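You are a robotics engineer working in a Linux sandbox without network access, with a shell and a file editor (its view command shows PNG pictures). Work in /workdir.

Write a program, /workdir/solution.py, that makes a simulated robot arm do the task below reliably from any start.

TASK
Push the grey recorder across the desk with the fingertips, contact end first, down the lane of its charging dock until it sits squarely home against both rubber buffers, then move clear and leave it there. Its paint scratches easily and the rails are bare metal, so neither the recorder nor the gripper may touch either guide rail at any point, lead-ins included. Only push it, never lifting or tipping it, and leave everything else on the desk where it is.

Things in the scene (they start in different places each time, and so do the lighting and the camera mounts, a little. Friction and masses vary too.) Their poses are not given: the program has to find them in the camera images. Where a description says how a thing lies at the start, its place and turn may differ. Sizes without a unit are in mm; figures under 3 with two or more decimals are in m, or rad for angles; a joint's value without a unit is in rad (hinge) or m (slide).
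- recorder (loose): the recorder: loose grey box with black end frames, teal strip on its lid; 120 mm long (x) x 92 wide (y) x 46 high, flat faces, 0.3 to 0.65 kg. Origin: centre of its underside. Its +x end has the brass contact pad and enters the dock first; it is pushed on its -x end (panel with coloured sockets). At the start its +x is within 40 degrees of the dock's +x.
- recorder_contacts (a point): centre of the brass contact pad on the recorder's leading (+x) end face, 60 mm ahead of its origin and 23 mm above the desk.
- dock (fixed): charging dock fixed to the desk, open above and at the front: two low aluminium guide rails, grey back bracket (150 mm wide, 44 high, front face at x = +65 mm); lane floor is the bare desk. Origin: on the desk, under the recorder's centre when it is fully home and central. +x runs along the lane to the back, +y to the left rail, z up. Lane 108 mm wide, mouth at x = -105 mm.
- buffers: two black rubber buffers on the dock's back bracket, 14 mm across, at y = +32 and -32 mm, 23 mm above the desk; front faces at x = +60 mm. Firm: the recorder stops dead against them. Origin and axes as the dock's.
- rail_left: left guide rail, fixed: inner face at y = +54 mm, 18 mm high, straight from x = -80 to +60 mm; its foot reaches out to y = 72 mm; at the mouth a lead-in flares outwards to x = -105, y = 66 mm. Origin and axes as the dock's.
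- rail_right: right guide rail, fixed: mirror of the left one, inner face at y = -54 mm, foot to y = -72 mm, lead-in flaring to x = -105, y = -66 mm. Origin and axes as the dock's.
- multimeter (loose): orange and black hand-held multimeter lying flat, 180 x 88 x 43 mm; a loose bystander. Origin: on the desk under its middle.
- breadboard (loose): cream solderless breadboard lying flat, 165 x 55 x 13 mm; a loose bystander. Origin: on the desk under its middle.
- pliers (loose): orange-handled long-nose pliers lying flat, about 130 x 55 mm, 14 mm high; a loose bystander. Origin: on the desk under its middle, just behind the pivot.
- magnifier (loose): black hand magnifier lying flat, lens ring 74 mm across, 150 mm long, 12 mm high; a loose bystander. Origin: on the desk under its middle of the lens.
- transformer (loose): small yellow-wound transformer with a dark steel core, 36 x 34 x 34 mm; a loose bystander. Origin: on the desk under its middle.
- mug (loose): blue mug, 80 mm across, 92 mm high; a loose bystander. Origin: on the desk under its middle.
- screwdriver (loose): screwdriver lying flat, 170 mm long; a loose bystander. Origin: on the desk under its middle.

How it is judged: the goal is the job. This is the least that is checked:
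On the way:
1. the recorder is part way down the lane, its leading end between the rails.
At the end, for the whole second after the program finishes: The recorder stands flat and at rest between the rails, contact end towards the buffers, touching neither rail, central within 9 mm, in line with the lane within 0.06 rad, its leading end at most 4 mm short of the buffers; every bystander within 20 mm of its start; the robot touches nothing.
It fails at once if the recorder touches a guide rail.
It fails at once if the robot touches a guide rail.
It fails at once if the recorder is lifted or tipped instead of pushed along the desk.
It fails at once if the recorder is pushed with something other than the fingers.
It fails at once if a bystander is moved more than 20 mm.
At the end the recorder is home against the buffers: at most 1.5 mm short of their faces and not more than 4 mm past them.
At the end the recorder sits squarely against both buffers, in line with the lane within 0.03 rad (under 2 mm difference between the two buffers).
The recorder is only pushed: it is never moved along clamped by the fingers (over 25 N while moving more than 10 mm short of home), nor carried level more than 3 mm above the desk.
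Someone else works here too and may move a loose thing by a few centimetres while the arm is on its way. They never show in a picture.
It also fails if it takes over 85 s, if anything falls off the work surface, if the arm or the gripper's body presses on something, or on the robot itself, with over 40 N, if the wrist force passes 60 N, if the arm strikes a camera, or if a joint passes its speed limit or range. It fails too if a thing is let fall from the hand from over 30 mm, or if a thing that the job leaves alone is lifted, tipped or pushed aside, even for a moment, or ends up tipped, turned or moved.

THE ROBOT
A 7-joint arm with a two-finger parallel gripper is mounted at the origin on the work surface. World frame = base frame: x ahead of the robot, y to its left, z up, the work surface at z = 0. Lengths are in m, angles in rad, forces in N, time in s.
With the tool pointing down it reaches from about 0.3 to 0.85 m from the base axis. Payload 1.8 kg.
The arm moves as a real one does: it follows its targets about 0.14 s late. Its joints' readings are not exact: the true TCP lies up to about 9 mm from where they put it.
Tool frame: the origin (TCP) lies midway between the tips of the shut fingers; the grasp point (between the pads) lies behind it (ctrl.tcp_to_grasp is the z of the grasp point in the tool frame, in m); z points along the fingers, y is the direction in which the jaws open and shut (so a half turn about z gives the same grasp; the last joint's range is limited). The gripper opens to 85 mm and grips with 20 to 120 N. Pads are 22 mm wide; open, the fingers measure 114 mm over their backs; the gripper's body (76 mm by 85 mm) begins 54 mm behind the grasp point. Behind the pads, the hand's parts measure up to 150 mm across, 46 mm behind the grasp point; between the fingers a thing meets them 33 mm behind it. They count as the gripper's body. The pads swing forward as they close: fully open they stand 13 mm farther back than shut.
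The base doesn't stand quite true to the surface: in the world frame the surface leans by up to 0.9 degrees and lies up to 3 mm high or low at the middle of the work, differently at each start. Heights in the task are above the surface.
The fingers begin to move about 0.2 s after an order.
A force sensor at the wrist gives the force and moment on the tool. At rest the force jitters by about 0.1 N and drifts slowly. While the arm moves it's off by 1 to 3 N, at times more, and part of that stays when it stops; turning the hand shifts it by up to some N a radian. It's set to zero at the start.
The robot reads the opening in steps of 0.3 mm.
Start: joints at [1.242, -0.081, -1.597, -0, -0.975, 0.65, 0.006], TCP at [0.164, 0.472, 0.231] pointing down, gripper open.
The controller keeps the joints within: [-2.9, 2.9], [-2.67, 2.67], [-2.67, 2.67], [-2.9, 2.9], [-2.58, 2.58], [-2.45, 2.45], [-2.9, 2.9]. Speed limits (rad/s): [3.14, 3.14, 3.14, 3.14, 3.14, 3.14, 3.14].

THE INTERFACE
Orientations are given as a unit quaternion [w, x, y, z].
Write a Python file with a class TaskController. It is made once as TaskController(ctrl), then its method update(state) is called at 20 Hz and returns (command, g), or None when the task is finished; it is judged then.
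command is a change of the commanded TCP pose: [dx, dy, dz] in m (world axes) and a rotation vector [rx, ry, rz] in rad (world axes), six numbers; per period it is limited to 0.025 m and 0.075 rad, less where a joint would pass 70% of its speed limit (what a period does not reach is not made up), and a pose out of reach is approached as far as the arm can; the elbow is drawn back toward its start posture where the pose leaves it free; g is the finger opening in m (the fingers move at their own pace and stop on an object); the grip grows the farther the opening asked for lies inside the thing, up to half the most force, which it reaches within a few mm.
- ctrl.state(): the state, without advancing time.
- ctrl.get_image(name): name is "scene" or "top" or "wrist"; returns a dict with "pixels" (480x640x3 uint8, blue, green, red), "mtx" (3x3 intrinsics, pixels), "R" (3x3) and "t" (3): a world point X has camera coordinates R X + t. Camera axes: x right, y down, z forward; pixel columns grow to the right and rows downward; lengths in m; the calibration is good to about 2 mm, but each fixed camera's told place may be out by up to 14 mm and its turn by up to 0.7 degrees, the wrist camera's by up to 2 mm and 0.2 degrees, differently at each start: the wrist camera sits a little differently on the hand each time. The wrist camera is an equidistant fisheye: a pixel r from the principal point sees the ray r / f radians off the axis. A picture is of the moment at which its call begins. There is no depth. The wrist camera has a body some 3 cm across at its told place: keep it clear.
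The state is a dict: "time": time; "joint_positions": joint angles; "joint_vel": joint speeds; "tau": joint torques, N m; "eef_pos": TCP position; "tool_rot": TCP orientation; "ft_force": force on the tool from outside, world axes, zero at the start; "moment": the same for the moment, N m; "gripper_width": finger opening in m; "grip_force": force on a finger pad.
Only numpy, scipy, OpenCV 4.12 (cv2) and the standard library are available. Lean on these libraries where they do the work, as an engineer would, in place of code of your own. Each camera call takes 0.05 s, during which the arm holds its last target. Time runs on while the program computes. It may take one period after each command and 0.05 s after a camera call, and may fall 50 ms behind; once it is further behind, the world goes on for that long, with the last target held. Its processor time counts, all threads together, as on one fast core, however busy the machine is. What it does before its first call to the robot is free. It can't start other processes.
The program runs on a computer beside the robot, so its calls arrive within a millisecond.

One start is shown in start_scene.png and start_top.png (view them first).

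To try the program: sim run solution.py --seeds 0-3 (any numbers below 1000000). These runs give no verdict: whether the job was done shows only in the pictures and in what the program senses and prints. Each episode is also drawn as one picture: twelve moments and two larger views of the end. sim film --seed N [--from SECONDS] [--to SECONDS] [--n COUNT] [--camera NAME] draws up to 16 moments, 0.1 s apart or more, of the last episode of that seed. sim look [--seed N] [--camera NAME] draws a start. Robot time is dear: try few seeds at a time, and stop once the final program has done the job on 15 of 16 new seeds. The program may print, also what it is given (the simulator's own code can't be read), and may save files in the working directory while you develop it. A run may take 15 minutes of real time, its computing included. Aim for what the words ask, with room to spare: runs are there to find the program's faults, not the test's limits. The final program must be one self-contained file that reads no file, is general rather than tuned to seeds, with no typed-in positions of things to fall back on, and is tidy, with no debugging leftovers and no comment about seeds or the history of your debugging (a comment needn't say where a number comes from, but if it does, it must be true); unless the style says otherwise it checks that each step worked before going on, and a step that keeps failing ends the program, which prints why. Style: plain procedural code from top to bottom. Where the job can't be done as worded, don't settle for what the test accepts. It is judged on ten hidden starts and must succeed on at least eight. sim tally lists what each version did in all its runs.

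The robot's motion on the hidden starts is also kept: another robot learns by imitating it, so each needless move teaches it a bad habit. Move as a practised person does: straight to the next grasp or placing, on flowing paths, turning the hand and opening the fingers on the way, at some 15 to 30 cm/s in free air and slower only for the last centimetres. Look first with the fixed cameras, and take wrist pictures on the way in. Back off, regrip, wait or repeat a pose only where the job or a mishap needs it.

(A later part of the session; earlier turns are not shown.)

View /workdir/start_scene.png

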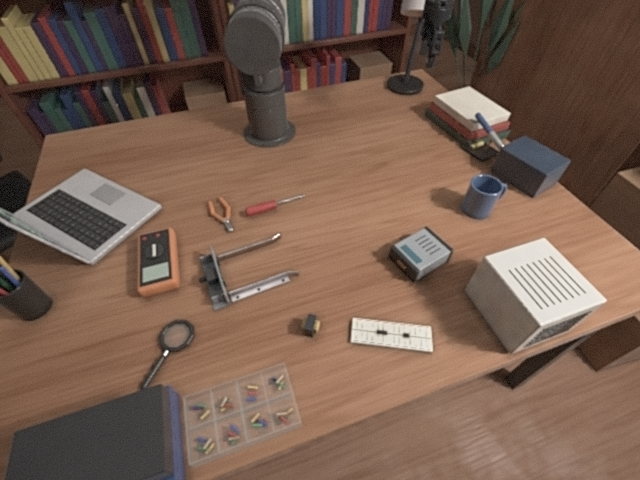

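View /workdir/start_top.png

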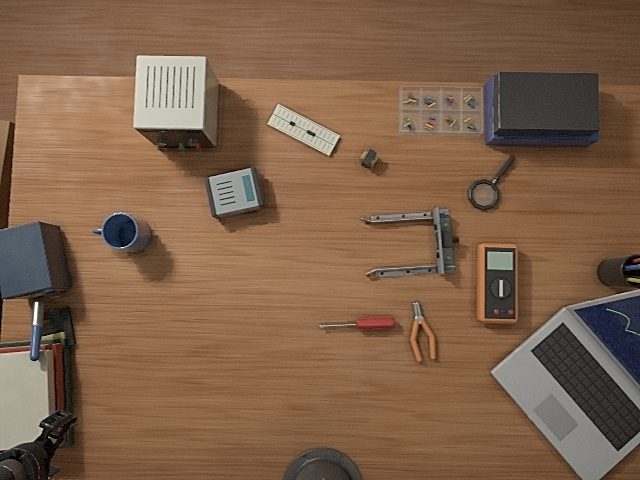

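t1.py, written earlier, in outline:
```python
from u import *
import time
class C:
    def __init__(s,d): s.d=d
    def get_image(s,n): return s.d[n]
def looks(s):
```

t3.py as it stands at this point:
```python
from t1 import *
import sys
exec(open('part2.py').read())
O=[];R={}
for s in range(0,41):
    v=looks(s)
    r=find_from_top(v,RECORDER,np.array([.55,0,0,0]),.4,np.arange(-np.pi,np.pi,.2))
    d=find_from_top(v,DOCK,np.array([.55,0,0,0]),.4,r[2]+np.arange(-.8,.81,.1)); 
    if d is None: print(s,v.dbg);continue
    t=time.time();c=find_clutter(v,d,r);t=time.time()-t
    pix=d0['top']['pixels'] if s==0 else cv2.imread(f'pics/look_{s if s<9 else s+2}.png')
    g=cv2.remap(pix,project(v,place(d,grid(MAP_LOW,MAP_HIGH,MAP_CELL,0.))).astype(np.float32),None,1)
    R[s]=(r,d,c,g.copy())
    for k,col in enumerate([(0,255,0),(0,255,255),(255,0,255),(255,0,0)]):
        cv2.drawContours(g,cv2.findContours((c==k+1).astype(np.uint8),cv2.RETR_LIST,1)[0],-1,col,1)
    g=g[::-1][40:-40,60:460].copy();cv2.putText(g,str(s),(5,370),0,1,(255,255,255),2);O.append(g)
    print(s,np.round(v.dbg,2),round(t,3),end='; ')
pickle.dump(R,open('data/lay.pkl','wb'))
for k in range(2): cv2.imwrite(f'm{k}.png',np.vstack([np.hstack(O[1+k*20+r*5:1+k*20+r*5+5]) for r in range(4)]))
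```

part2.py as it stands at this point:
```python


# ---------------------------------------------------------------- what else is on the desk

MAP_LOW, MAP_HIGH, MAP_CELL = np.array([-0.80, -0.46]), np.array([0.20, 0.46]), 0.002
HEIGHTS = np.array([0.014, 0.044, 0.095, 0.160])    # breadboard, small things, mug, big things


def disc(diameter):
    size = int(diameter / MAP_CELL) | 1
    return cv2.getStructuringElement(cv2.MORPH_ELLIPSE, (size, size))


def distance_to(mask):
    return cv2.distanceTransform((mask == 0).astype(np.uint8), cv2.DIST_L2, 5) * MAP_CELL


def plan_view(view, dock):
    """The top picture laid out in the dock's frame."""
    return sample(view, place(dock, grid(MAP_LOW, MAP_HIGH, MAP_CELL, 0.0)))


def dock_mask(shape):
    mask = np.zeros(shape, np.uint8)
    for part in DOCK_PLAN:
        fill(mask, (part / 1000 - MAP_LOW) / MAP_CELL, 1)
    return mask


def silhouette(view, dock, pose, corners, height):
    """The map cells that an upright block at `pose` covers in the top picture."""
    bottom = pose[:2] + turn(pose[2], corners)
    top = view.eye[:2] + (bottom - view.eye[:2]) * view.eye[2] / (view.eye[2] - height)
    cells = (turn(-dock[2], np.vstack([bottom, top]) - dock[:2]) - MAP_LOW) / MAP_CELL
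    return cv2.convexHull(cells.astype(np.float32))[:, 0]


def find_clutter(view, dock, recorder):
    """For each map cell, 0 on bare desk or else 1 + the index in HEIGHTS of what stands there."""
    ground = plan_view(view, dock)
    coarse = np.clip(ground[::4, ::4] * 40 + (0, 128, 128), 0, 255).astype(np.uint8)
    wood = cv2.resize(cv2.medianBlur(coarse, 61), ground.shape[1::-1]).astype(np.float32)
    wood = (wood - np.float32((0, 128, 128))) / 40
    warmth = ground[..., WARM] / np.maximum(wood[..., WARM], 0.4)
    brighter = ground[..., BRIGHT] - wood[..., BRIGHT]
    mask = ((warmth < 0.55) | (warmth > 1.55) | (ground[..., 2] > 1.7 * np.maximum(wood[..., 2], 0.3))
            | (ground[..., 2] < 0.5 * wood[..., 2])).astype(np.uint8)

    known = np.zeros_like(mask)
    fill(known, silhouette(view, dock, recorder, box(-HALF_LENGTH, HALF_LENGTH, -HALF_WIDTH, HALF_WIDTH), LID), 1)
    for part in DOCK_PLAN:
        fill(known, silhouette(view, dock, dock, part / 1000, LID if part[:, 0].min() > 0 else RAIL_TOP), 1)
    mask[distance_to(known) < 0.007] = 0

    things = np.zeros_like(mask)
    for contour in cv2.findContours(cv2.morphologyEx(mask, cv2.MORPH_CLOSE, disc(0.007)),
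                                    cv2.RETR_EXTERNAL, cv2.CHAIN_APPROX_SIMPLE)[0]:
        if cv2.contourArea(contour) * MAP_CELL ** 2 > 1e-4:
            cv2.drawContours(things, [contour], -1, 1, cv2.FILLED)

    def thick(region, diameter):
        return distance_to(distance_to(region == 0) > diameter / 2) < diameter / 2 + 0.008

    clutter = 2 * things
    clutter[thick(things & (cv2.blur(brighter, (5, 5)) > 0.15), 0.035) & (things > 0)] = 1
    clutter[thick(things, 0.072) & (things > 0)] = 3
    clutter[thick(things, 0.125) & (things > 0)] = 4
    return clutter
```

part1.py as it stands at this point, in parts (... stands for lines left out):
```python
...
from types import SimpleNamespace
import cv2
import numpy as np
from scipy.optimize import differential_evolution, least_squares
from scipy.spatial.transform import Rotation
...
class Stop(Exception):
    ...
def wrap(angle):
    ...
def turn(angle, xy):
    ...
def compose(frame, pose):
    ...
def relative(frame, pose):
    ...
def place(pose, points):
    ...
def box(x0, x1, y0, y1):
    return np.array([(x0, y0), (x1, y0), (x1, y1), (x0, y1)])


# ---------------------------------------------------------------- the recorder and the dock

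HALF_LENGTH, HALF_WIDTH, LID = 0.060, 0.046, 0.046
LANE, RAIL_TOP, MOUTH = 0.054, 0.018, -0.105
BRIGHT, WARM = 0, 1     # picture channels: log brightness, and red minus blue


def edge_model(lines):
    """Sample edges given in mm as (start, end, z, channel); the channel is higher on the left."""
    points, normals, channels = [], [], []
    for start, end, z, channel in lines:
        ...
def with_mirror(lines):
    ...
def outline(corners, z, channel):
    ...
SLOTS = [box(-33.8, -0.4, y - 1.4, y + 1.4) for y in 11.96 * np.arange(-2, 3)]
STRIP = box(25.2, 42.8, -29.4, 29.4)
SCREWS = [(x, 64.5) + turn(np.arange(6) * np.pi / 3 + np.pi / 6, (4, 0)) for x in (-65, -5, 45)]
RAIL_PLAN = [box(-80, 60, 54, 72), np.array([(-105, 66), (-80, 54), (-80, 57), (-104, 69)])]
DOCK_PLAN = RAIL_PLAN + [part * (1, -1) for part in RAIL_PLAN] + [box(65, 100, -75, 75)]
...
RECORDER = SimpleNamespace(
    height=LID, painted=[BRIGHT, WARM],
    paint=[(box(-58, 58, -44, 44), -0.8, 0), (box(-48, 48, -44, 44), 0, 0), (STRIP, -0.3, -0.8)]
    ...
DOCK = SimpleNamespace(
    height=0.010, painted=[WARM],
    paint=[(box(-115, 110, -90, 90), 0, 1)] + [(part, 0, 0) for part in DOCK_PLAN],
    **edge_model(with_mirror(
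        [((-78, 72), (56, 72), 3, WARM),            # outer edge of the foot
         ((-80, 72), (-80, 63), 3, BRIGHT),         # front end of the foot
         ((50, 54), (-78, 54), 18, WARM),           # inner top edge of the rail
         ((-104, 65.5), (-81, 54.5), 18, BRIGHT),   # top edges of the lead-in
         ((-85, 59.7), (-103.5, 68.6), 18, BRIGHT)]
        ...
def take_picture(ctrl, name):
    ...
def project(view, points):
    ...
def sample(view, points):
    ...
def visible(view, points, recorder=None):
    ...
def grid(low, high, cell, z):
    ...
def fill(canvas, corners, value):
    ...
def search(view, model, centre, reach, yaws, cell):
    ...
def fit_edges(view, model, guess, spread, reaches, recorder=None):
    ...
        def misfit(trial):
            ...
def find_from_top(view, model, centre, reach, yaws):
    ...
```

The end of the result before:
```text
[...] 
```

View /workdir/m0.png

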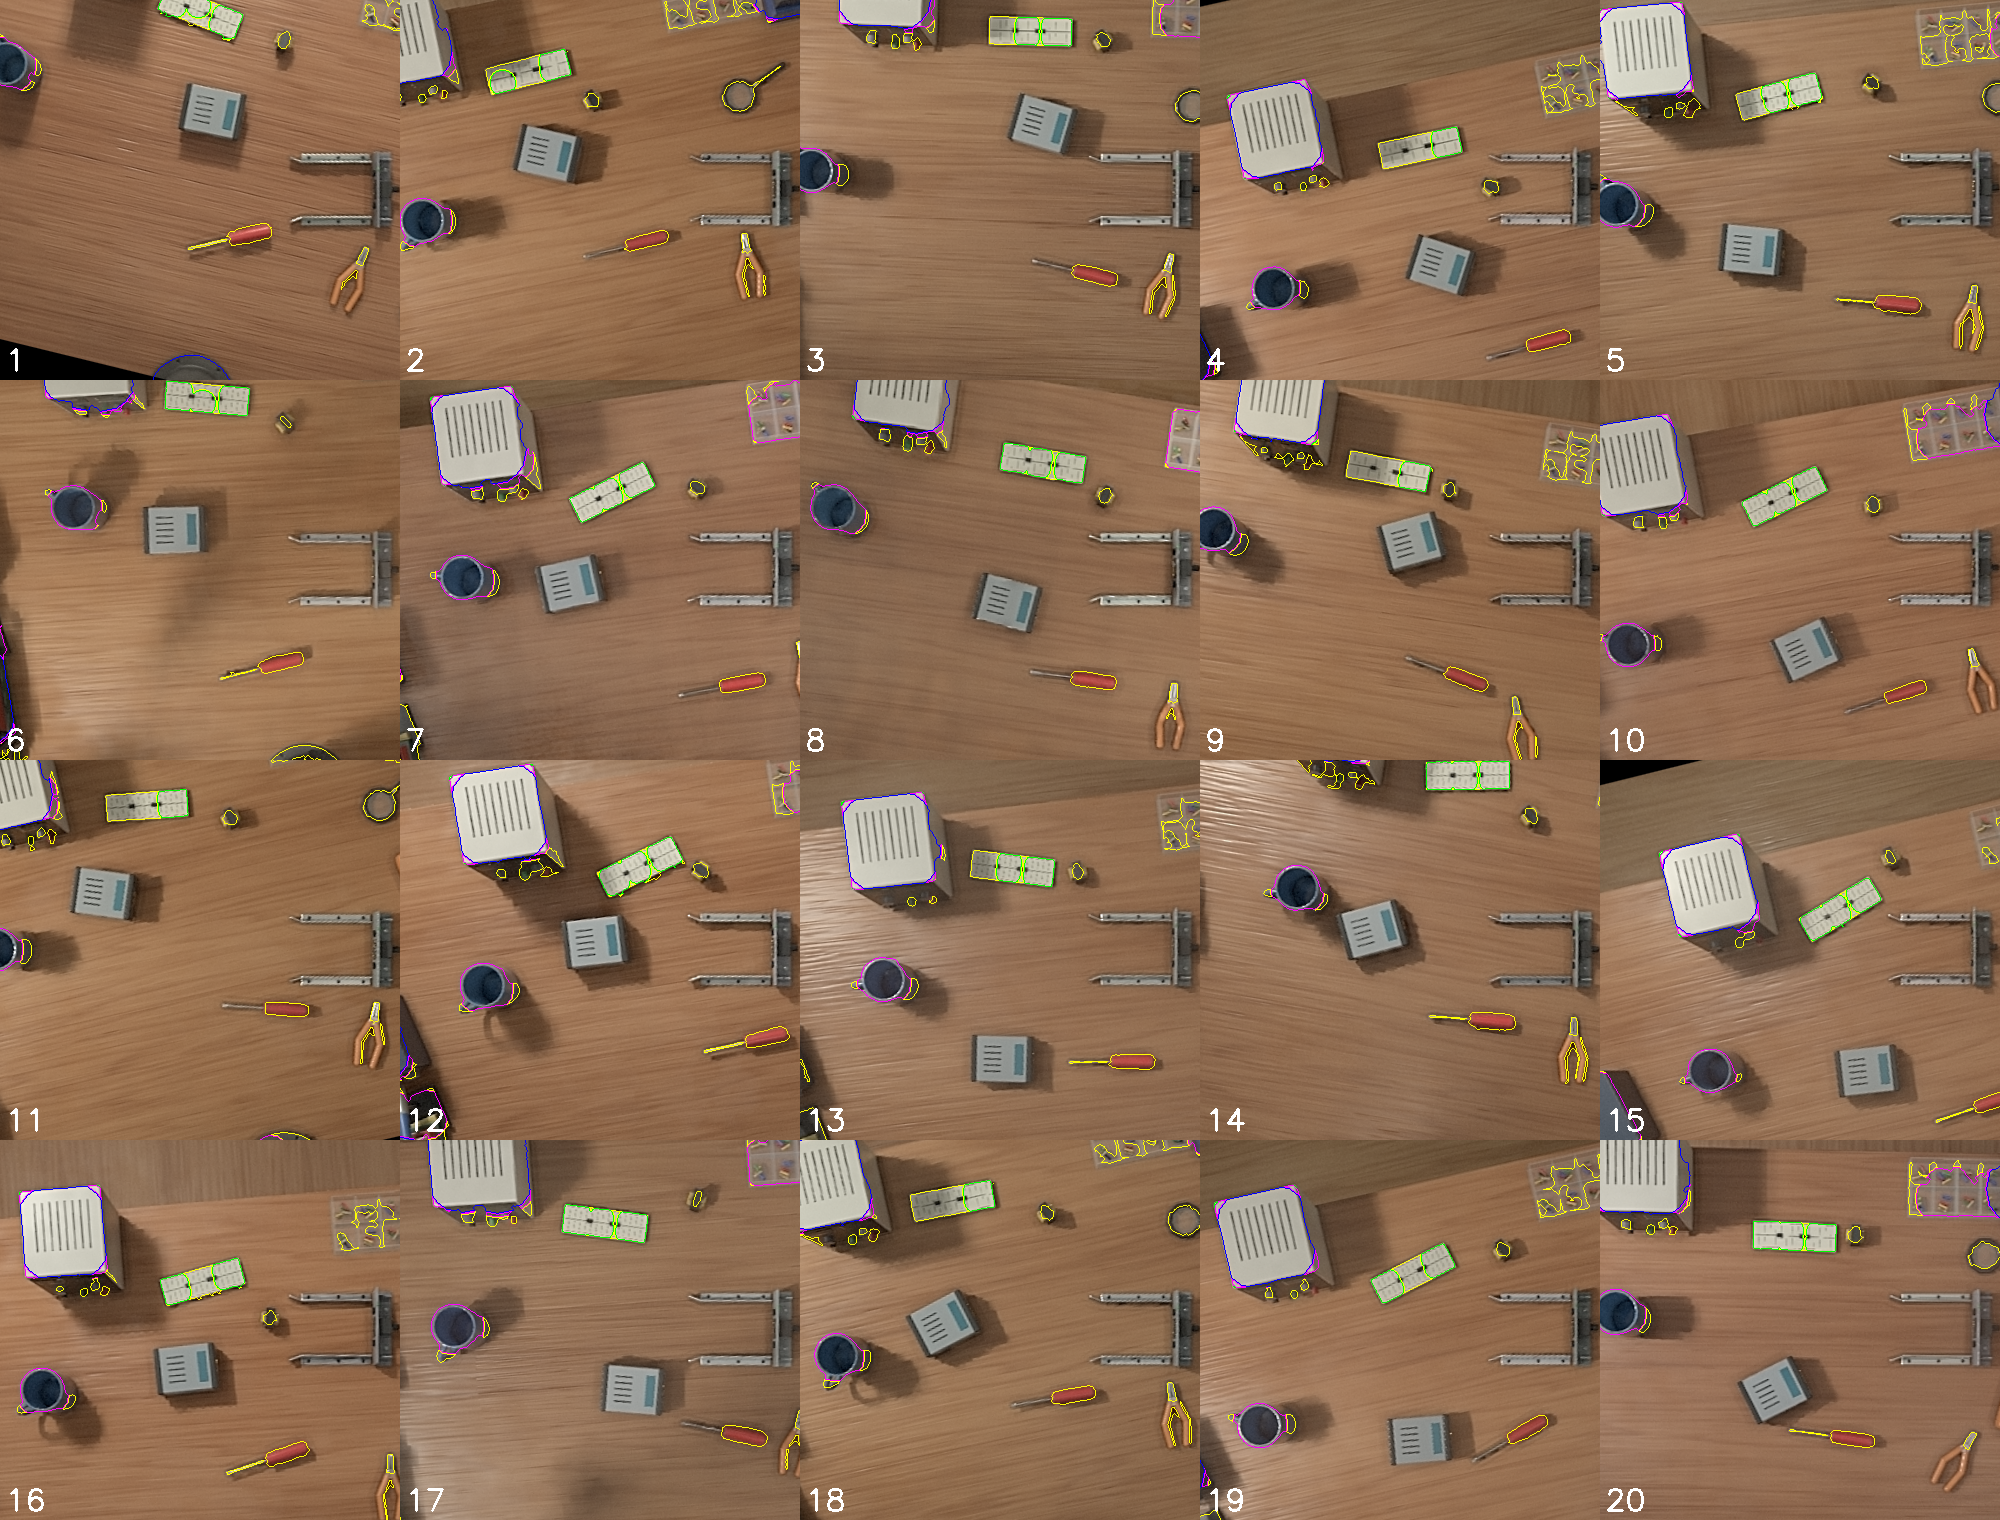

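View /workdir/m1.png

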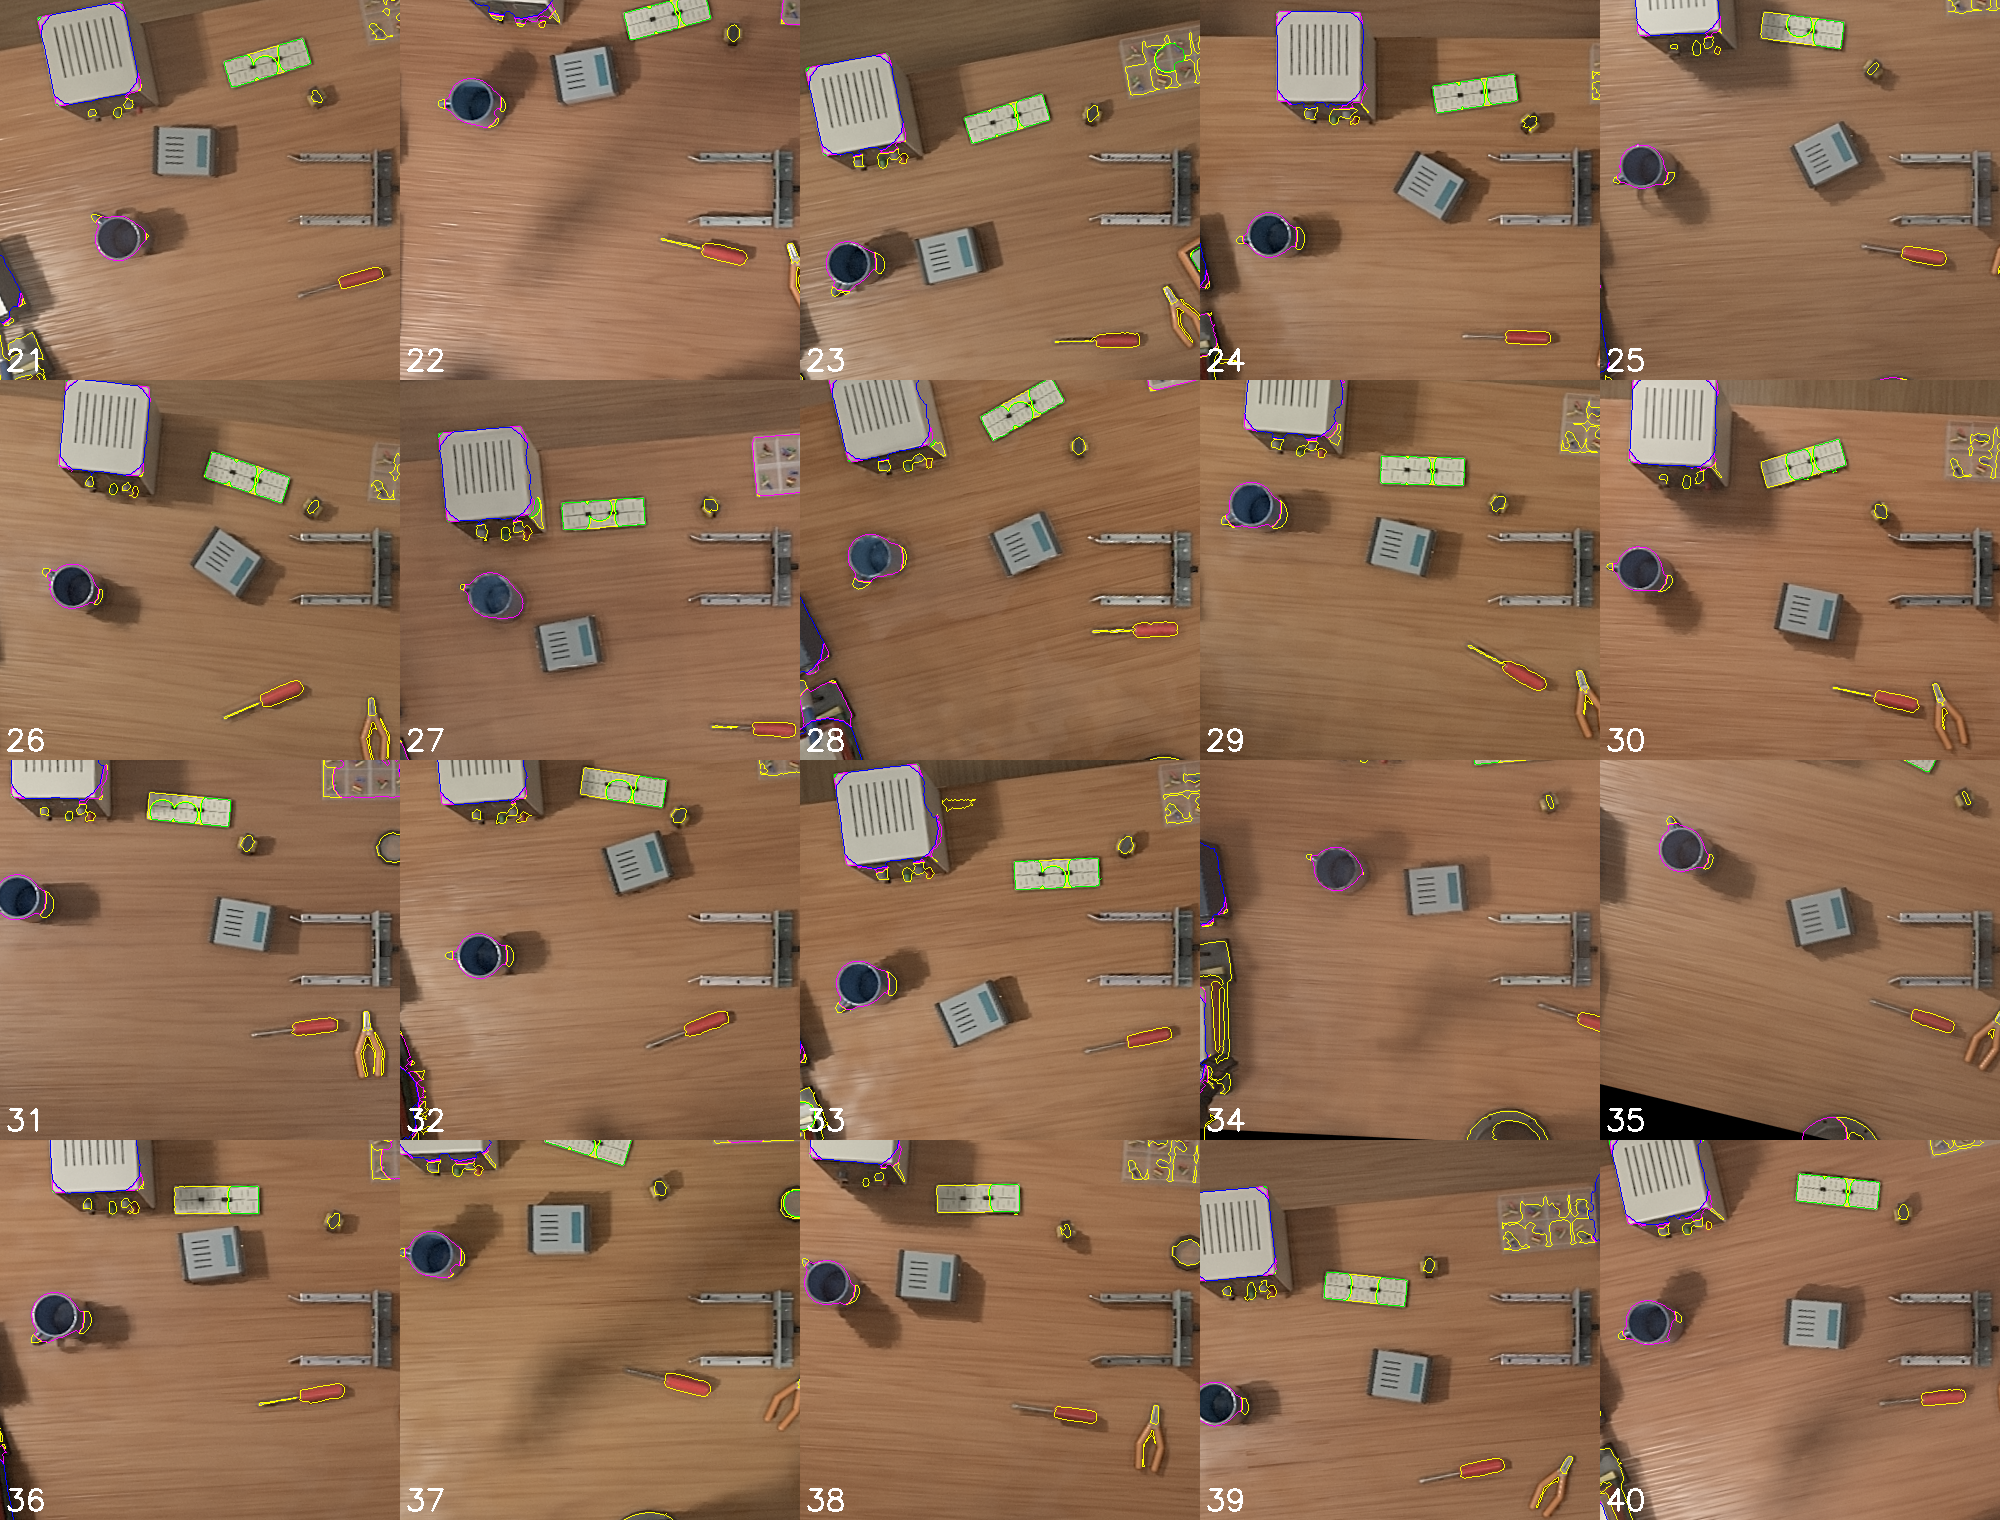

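```bash
cd /workdir; cat > t4.py <<'E'
from t1 import *
exec(open('part2.py').read())
R=pickle.load(open('data/lay.pkl','rb'));O=[]
for s in (12,17,19,33,38):
    v=looks(s);r,d,c,g=R[s]
    ground=plan_view(v,d)
    coarse = np.clip(ground[::4, ::4] * 40 + (0, 128, 128), 0, 255).astype(np.uint8)
    wood = cv2.resize(cv2.medianBlur(coarse, 41), ground.shape[1::-1]).astype(np.float32)
    wood = (wood - np.float32((0, 128, 128))) / 40
    a=ground[...,1]/np.maximum(wood[...,1],.4);b=ground[...,2]/np.maximum(wood[...,2],.25)
    f=lambda x:cv2.applyColorMap(np.clip((x-.4)/1.2*255,0,255).astype(np.uint8),cv2.COLORMAP_JET)
    O.append(np.vstack([x[::-1][40:-40,60:460] for x in (g,f(a),f(b))]))
cv2.imwrite('m.png',np.hstack(O))
E
python3 t4.py
```

View /workdir/m.png

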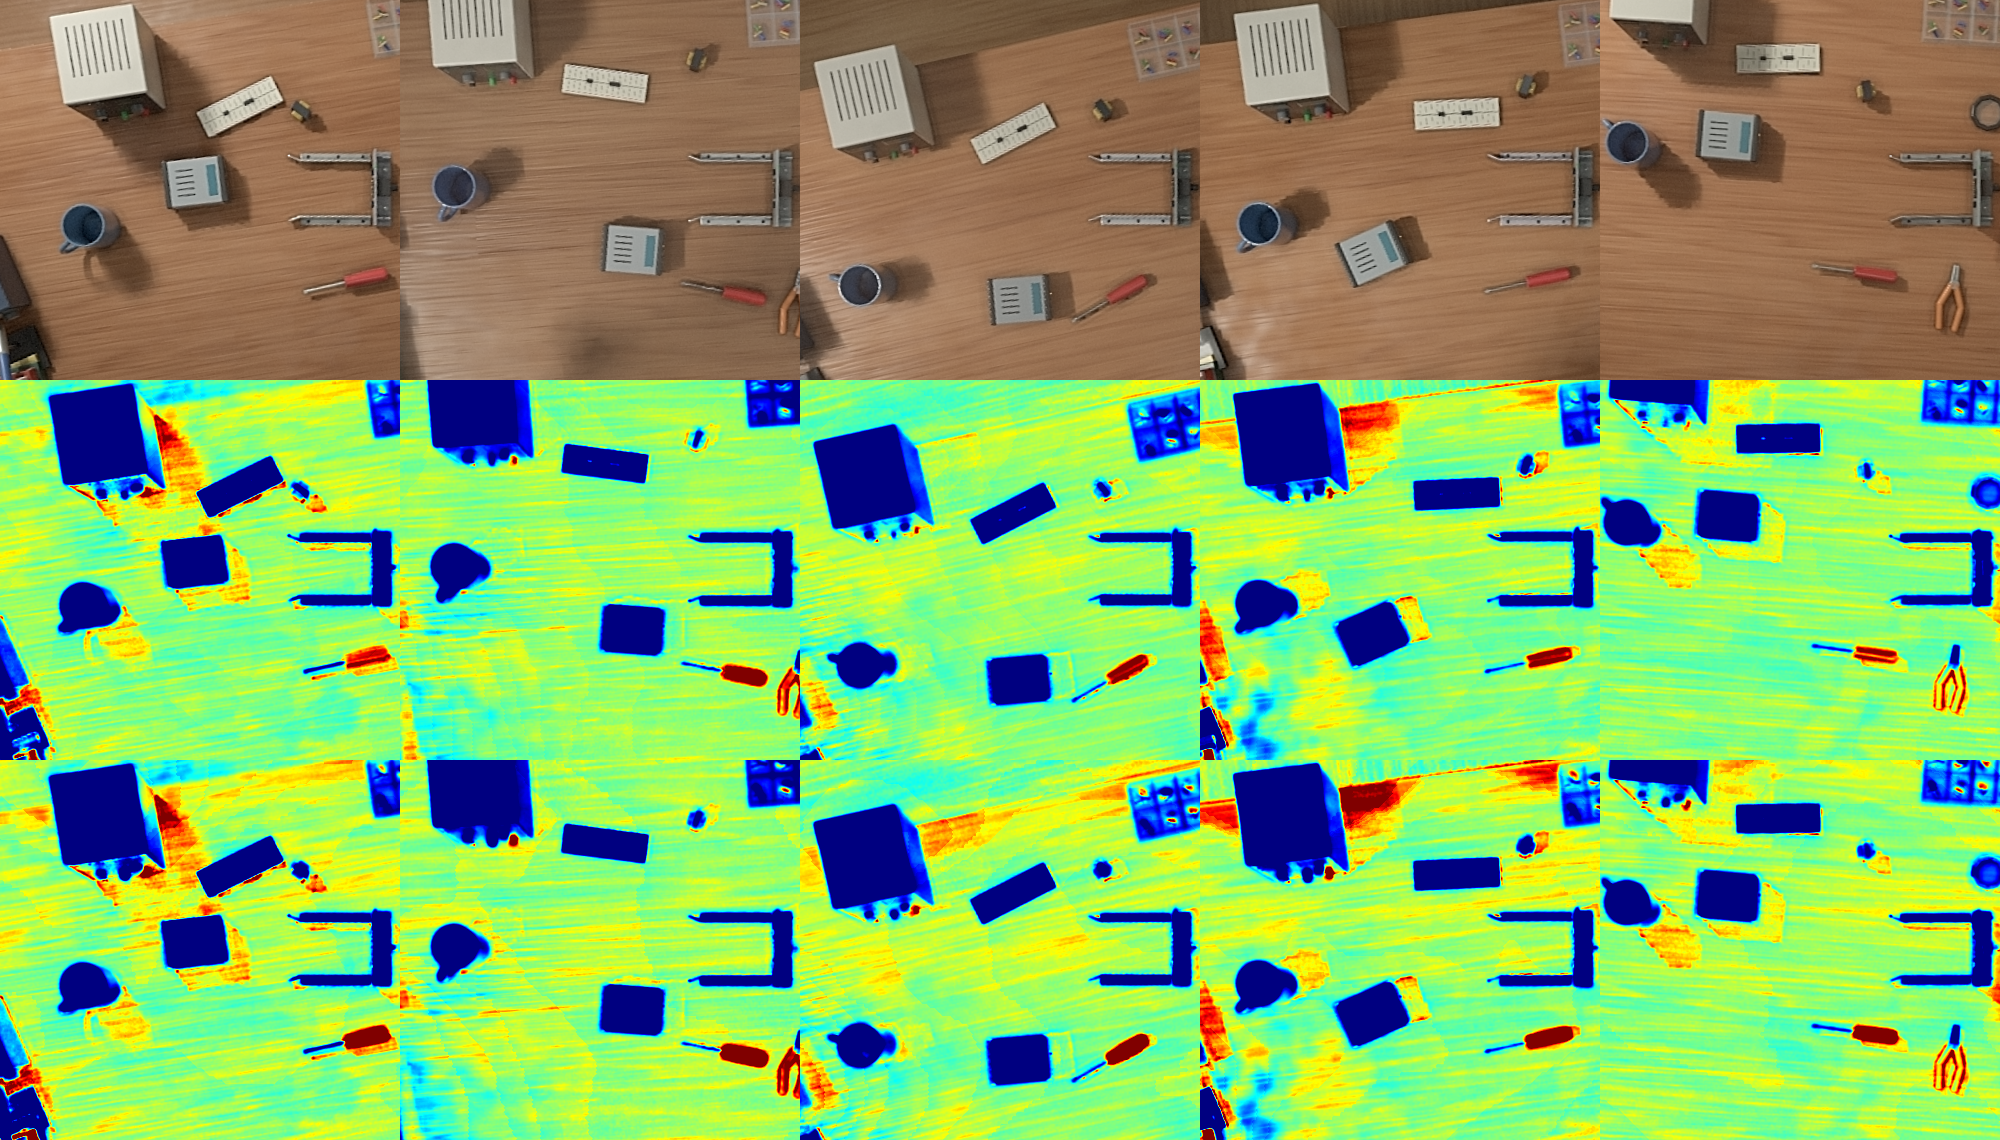

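```bash
cd /workdir; python3 - <<'E'
s=open('part2.py').read()
a=s.index('def find_clutter')
s=s[:a].replace("HEIGHTS = np.array([0.014, 0.044, 0.095, 0.160])    # breadboard, small things, mug, big things",
"FLAT, SMALL, MUG_SIZED, BIG = 1, 2, 3, 4            # kinds of thing in the map; 0 is bare desk\nHEIGHTS = {FLAT: 0.014, SMALL: 0.044, MUG_SIZED: 0.095, BIG: 0.125}")+'''def contours_of(mask):
    return cv2.findContours(mask.astype(np.uint8), cv2.RETR_EXTERNAL, cv2.CHAIN_APPROX_SIMPLE)[0]


def find_clutter(view, dock, recorder):
    """A map, in the dock's frame, of everything but the wood, the dock and the recorder."""
    ground = plan_view(view, dock)
    coarse = np.clip(ground[::6, ::6] * (30, 150, 150), 0, 255).astype(np.uint8)
    wood = cv2.resize(cv2.medianBlur(coarse, 35), ground.shape[1::-1]) / np.float32((30, 150, 150))
    brighter = ground[..., BRIGHT] - wood[..., BRIGHT]
    redness = ground[..., RED] / np.maximum(wood[..., RED], 0.25)
    colour = np.minimum(ground[..., WARM] / np.maximum(wood[..., WARM], 0.4), redness)
    mask = (colour < 0.75) | ((redness > 1.6) & (brighter > -0.45))
    sharp = cv2.morphologyEx(redness, cv2.MORPH_GRADIENT, disc(0.010)) > 0.45

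    known = np.zeros(mask.shape, np.uint8)
    fill(known, silhouette(view, dock, recorder, FOOTPRINT, LID), 1)
    for part in DOCK_PLAN:
        fill(known, silhouette(view, dock, dock, part / 1000, LID if part[:, 0].min() > 0 else RAIL_TOP), 1)
    mask &= distance_to(known) > 0.008
    things = np.zeros_like(known)
    for contour in contours_of(cv2.morphologyEx(mask.astype(np.uint8), cv2.MORPH_CLOSE, disc(0.007))):
        rim = contour[:, 0]
        if cv2.contourArea(contour) * MAP_CELL ** 2 > 1e-4 and sharp[rim[:, 1], rim[:, 0]].mean() > 0.5:
            cv2.drawContours(things, [contour], -1, 1, cv2.FILLED)      # glare has no sharp rim

    def under(cells, height):
        nadir = (turn(-dock[2], view.eye[:2] - dock[:2]) - MAP_LOW) / MAP_CELL
        return cells + (nadir - cells) * height / view.eye[2]

    clutter = np.zeros_like(known)
    pale = cv2.morphologyEx(things & (colour < 0.5) & (brighter > -0.3), cv2.MORPH_CLOSE, disc(0.014))
    for contour in contours_of(cv2.morphologyEx(pale, cv2.MORPH_OPEN, disc(0.042))):
        centre, sides, angle = cv2.minAreaRect(contour)
        corners = cv2.boxPoints((centre, np.add(sides, 2), angle))
        width, length = np.sort(sides) * MAP_CELL
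        if width > 0.12:
            fill(clutter, under(corners, HEIGHTS[BIG] - 0.01), BIG)
        elif width < 0.07 and length > 0.12:
            fill(clutter, corners, FLAT)
    things[distance_to(clutter == FLAT) < 0.003] = 0
    depth = distance_to(things == 0)
    for contour in contours_of(things):
        blob = cv2.drawContours(np.zeros_like(known), [contour], -1, 1, cv2.FILLED)
        thickness = 2 * depth[blob > 0].max()
        centre, radius = cv2.minEnclosingCircle(contour)
        if thickness > 0.010 and radius * MAP_CELL < 0.03:      # windings can pass for wood
            centre = np.round(under(np.array(centre), 0.025)).astype(int)
            cv2.circle(blob, tuple(centre.tolist()), round(0.022 / MAP_CELL), 1, cv2.FILLED)
        clutter = np.maximum(clutter, blob * (BIG if thickness > 0.125 else MUG_SIZED if thickness > 0.06 else SMALL))
    return clutter
'''
open('part2.py','w').write(s)
s=open('part1.py').read()
s=s.replace("BRIGHT, WARM = 0, 1     # picture channels: log brightness, and red minus blue","FOOTPRINT = box(-HALF_LENGTH, HALF_LENGTH, -HALF_WIDTH, HALF_WIDTH)\nBRIGHT, WARM, RED = 0, 1, 2     # picture channels: log brightness, red - blue, red - green")
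open('part1.py','w').write(s)
E
python3 t3.py >/dev/null
```

View /workdir/m0.png

View /workdir/m1.png

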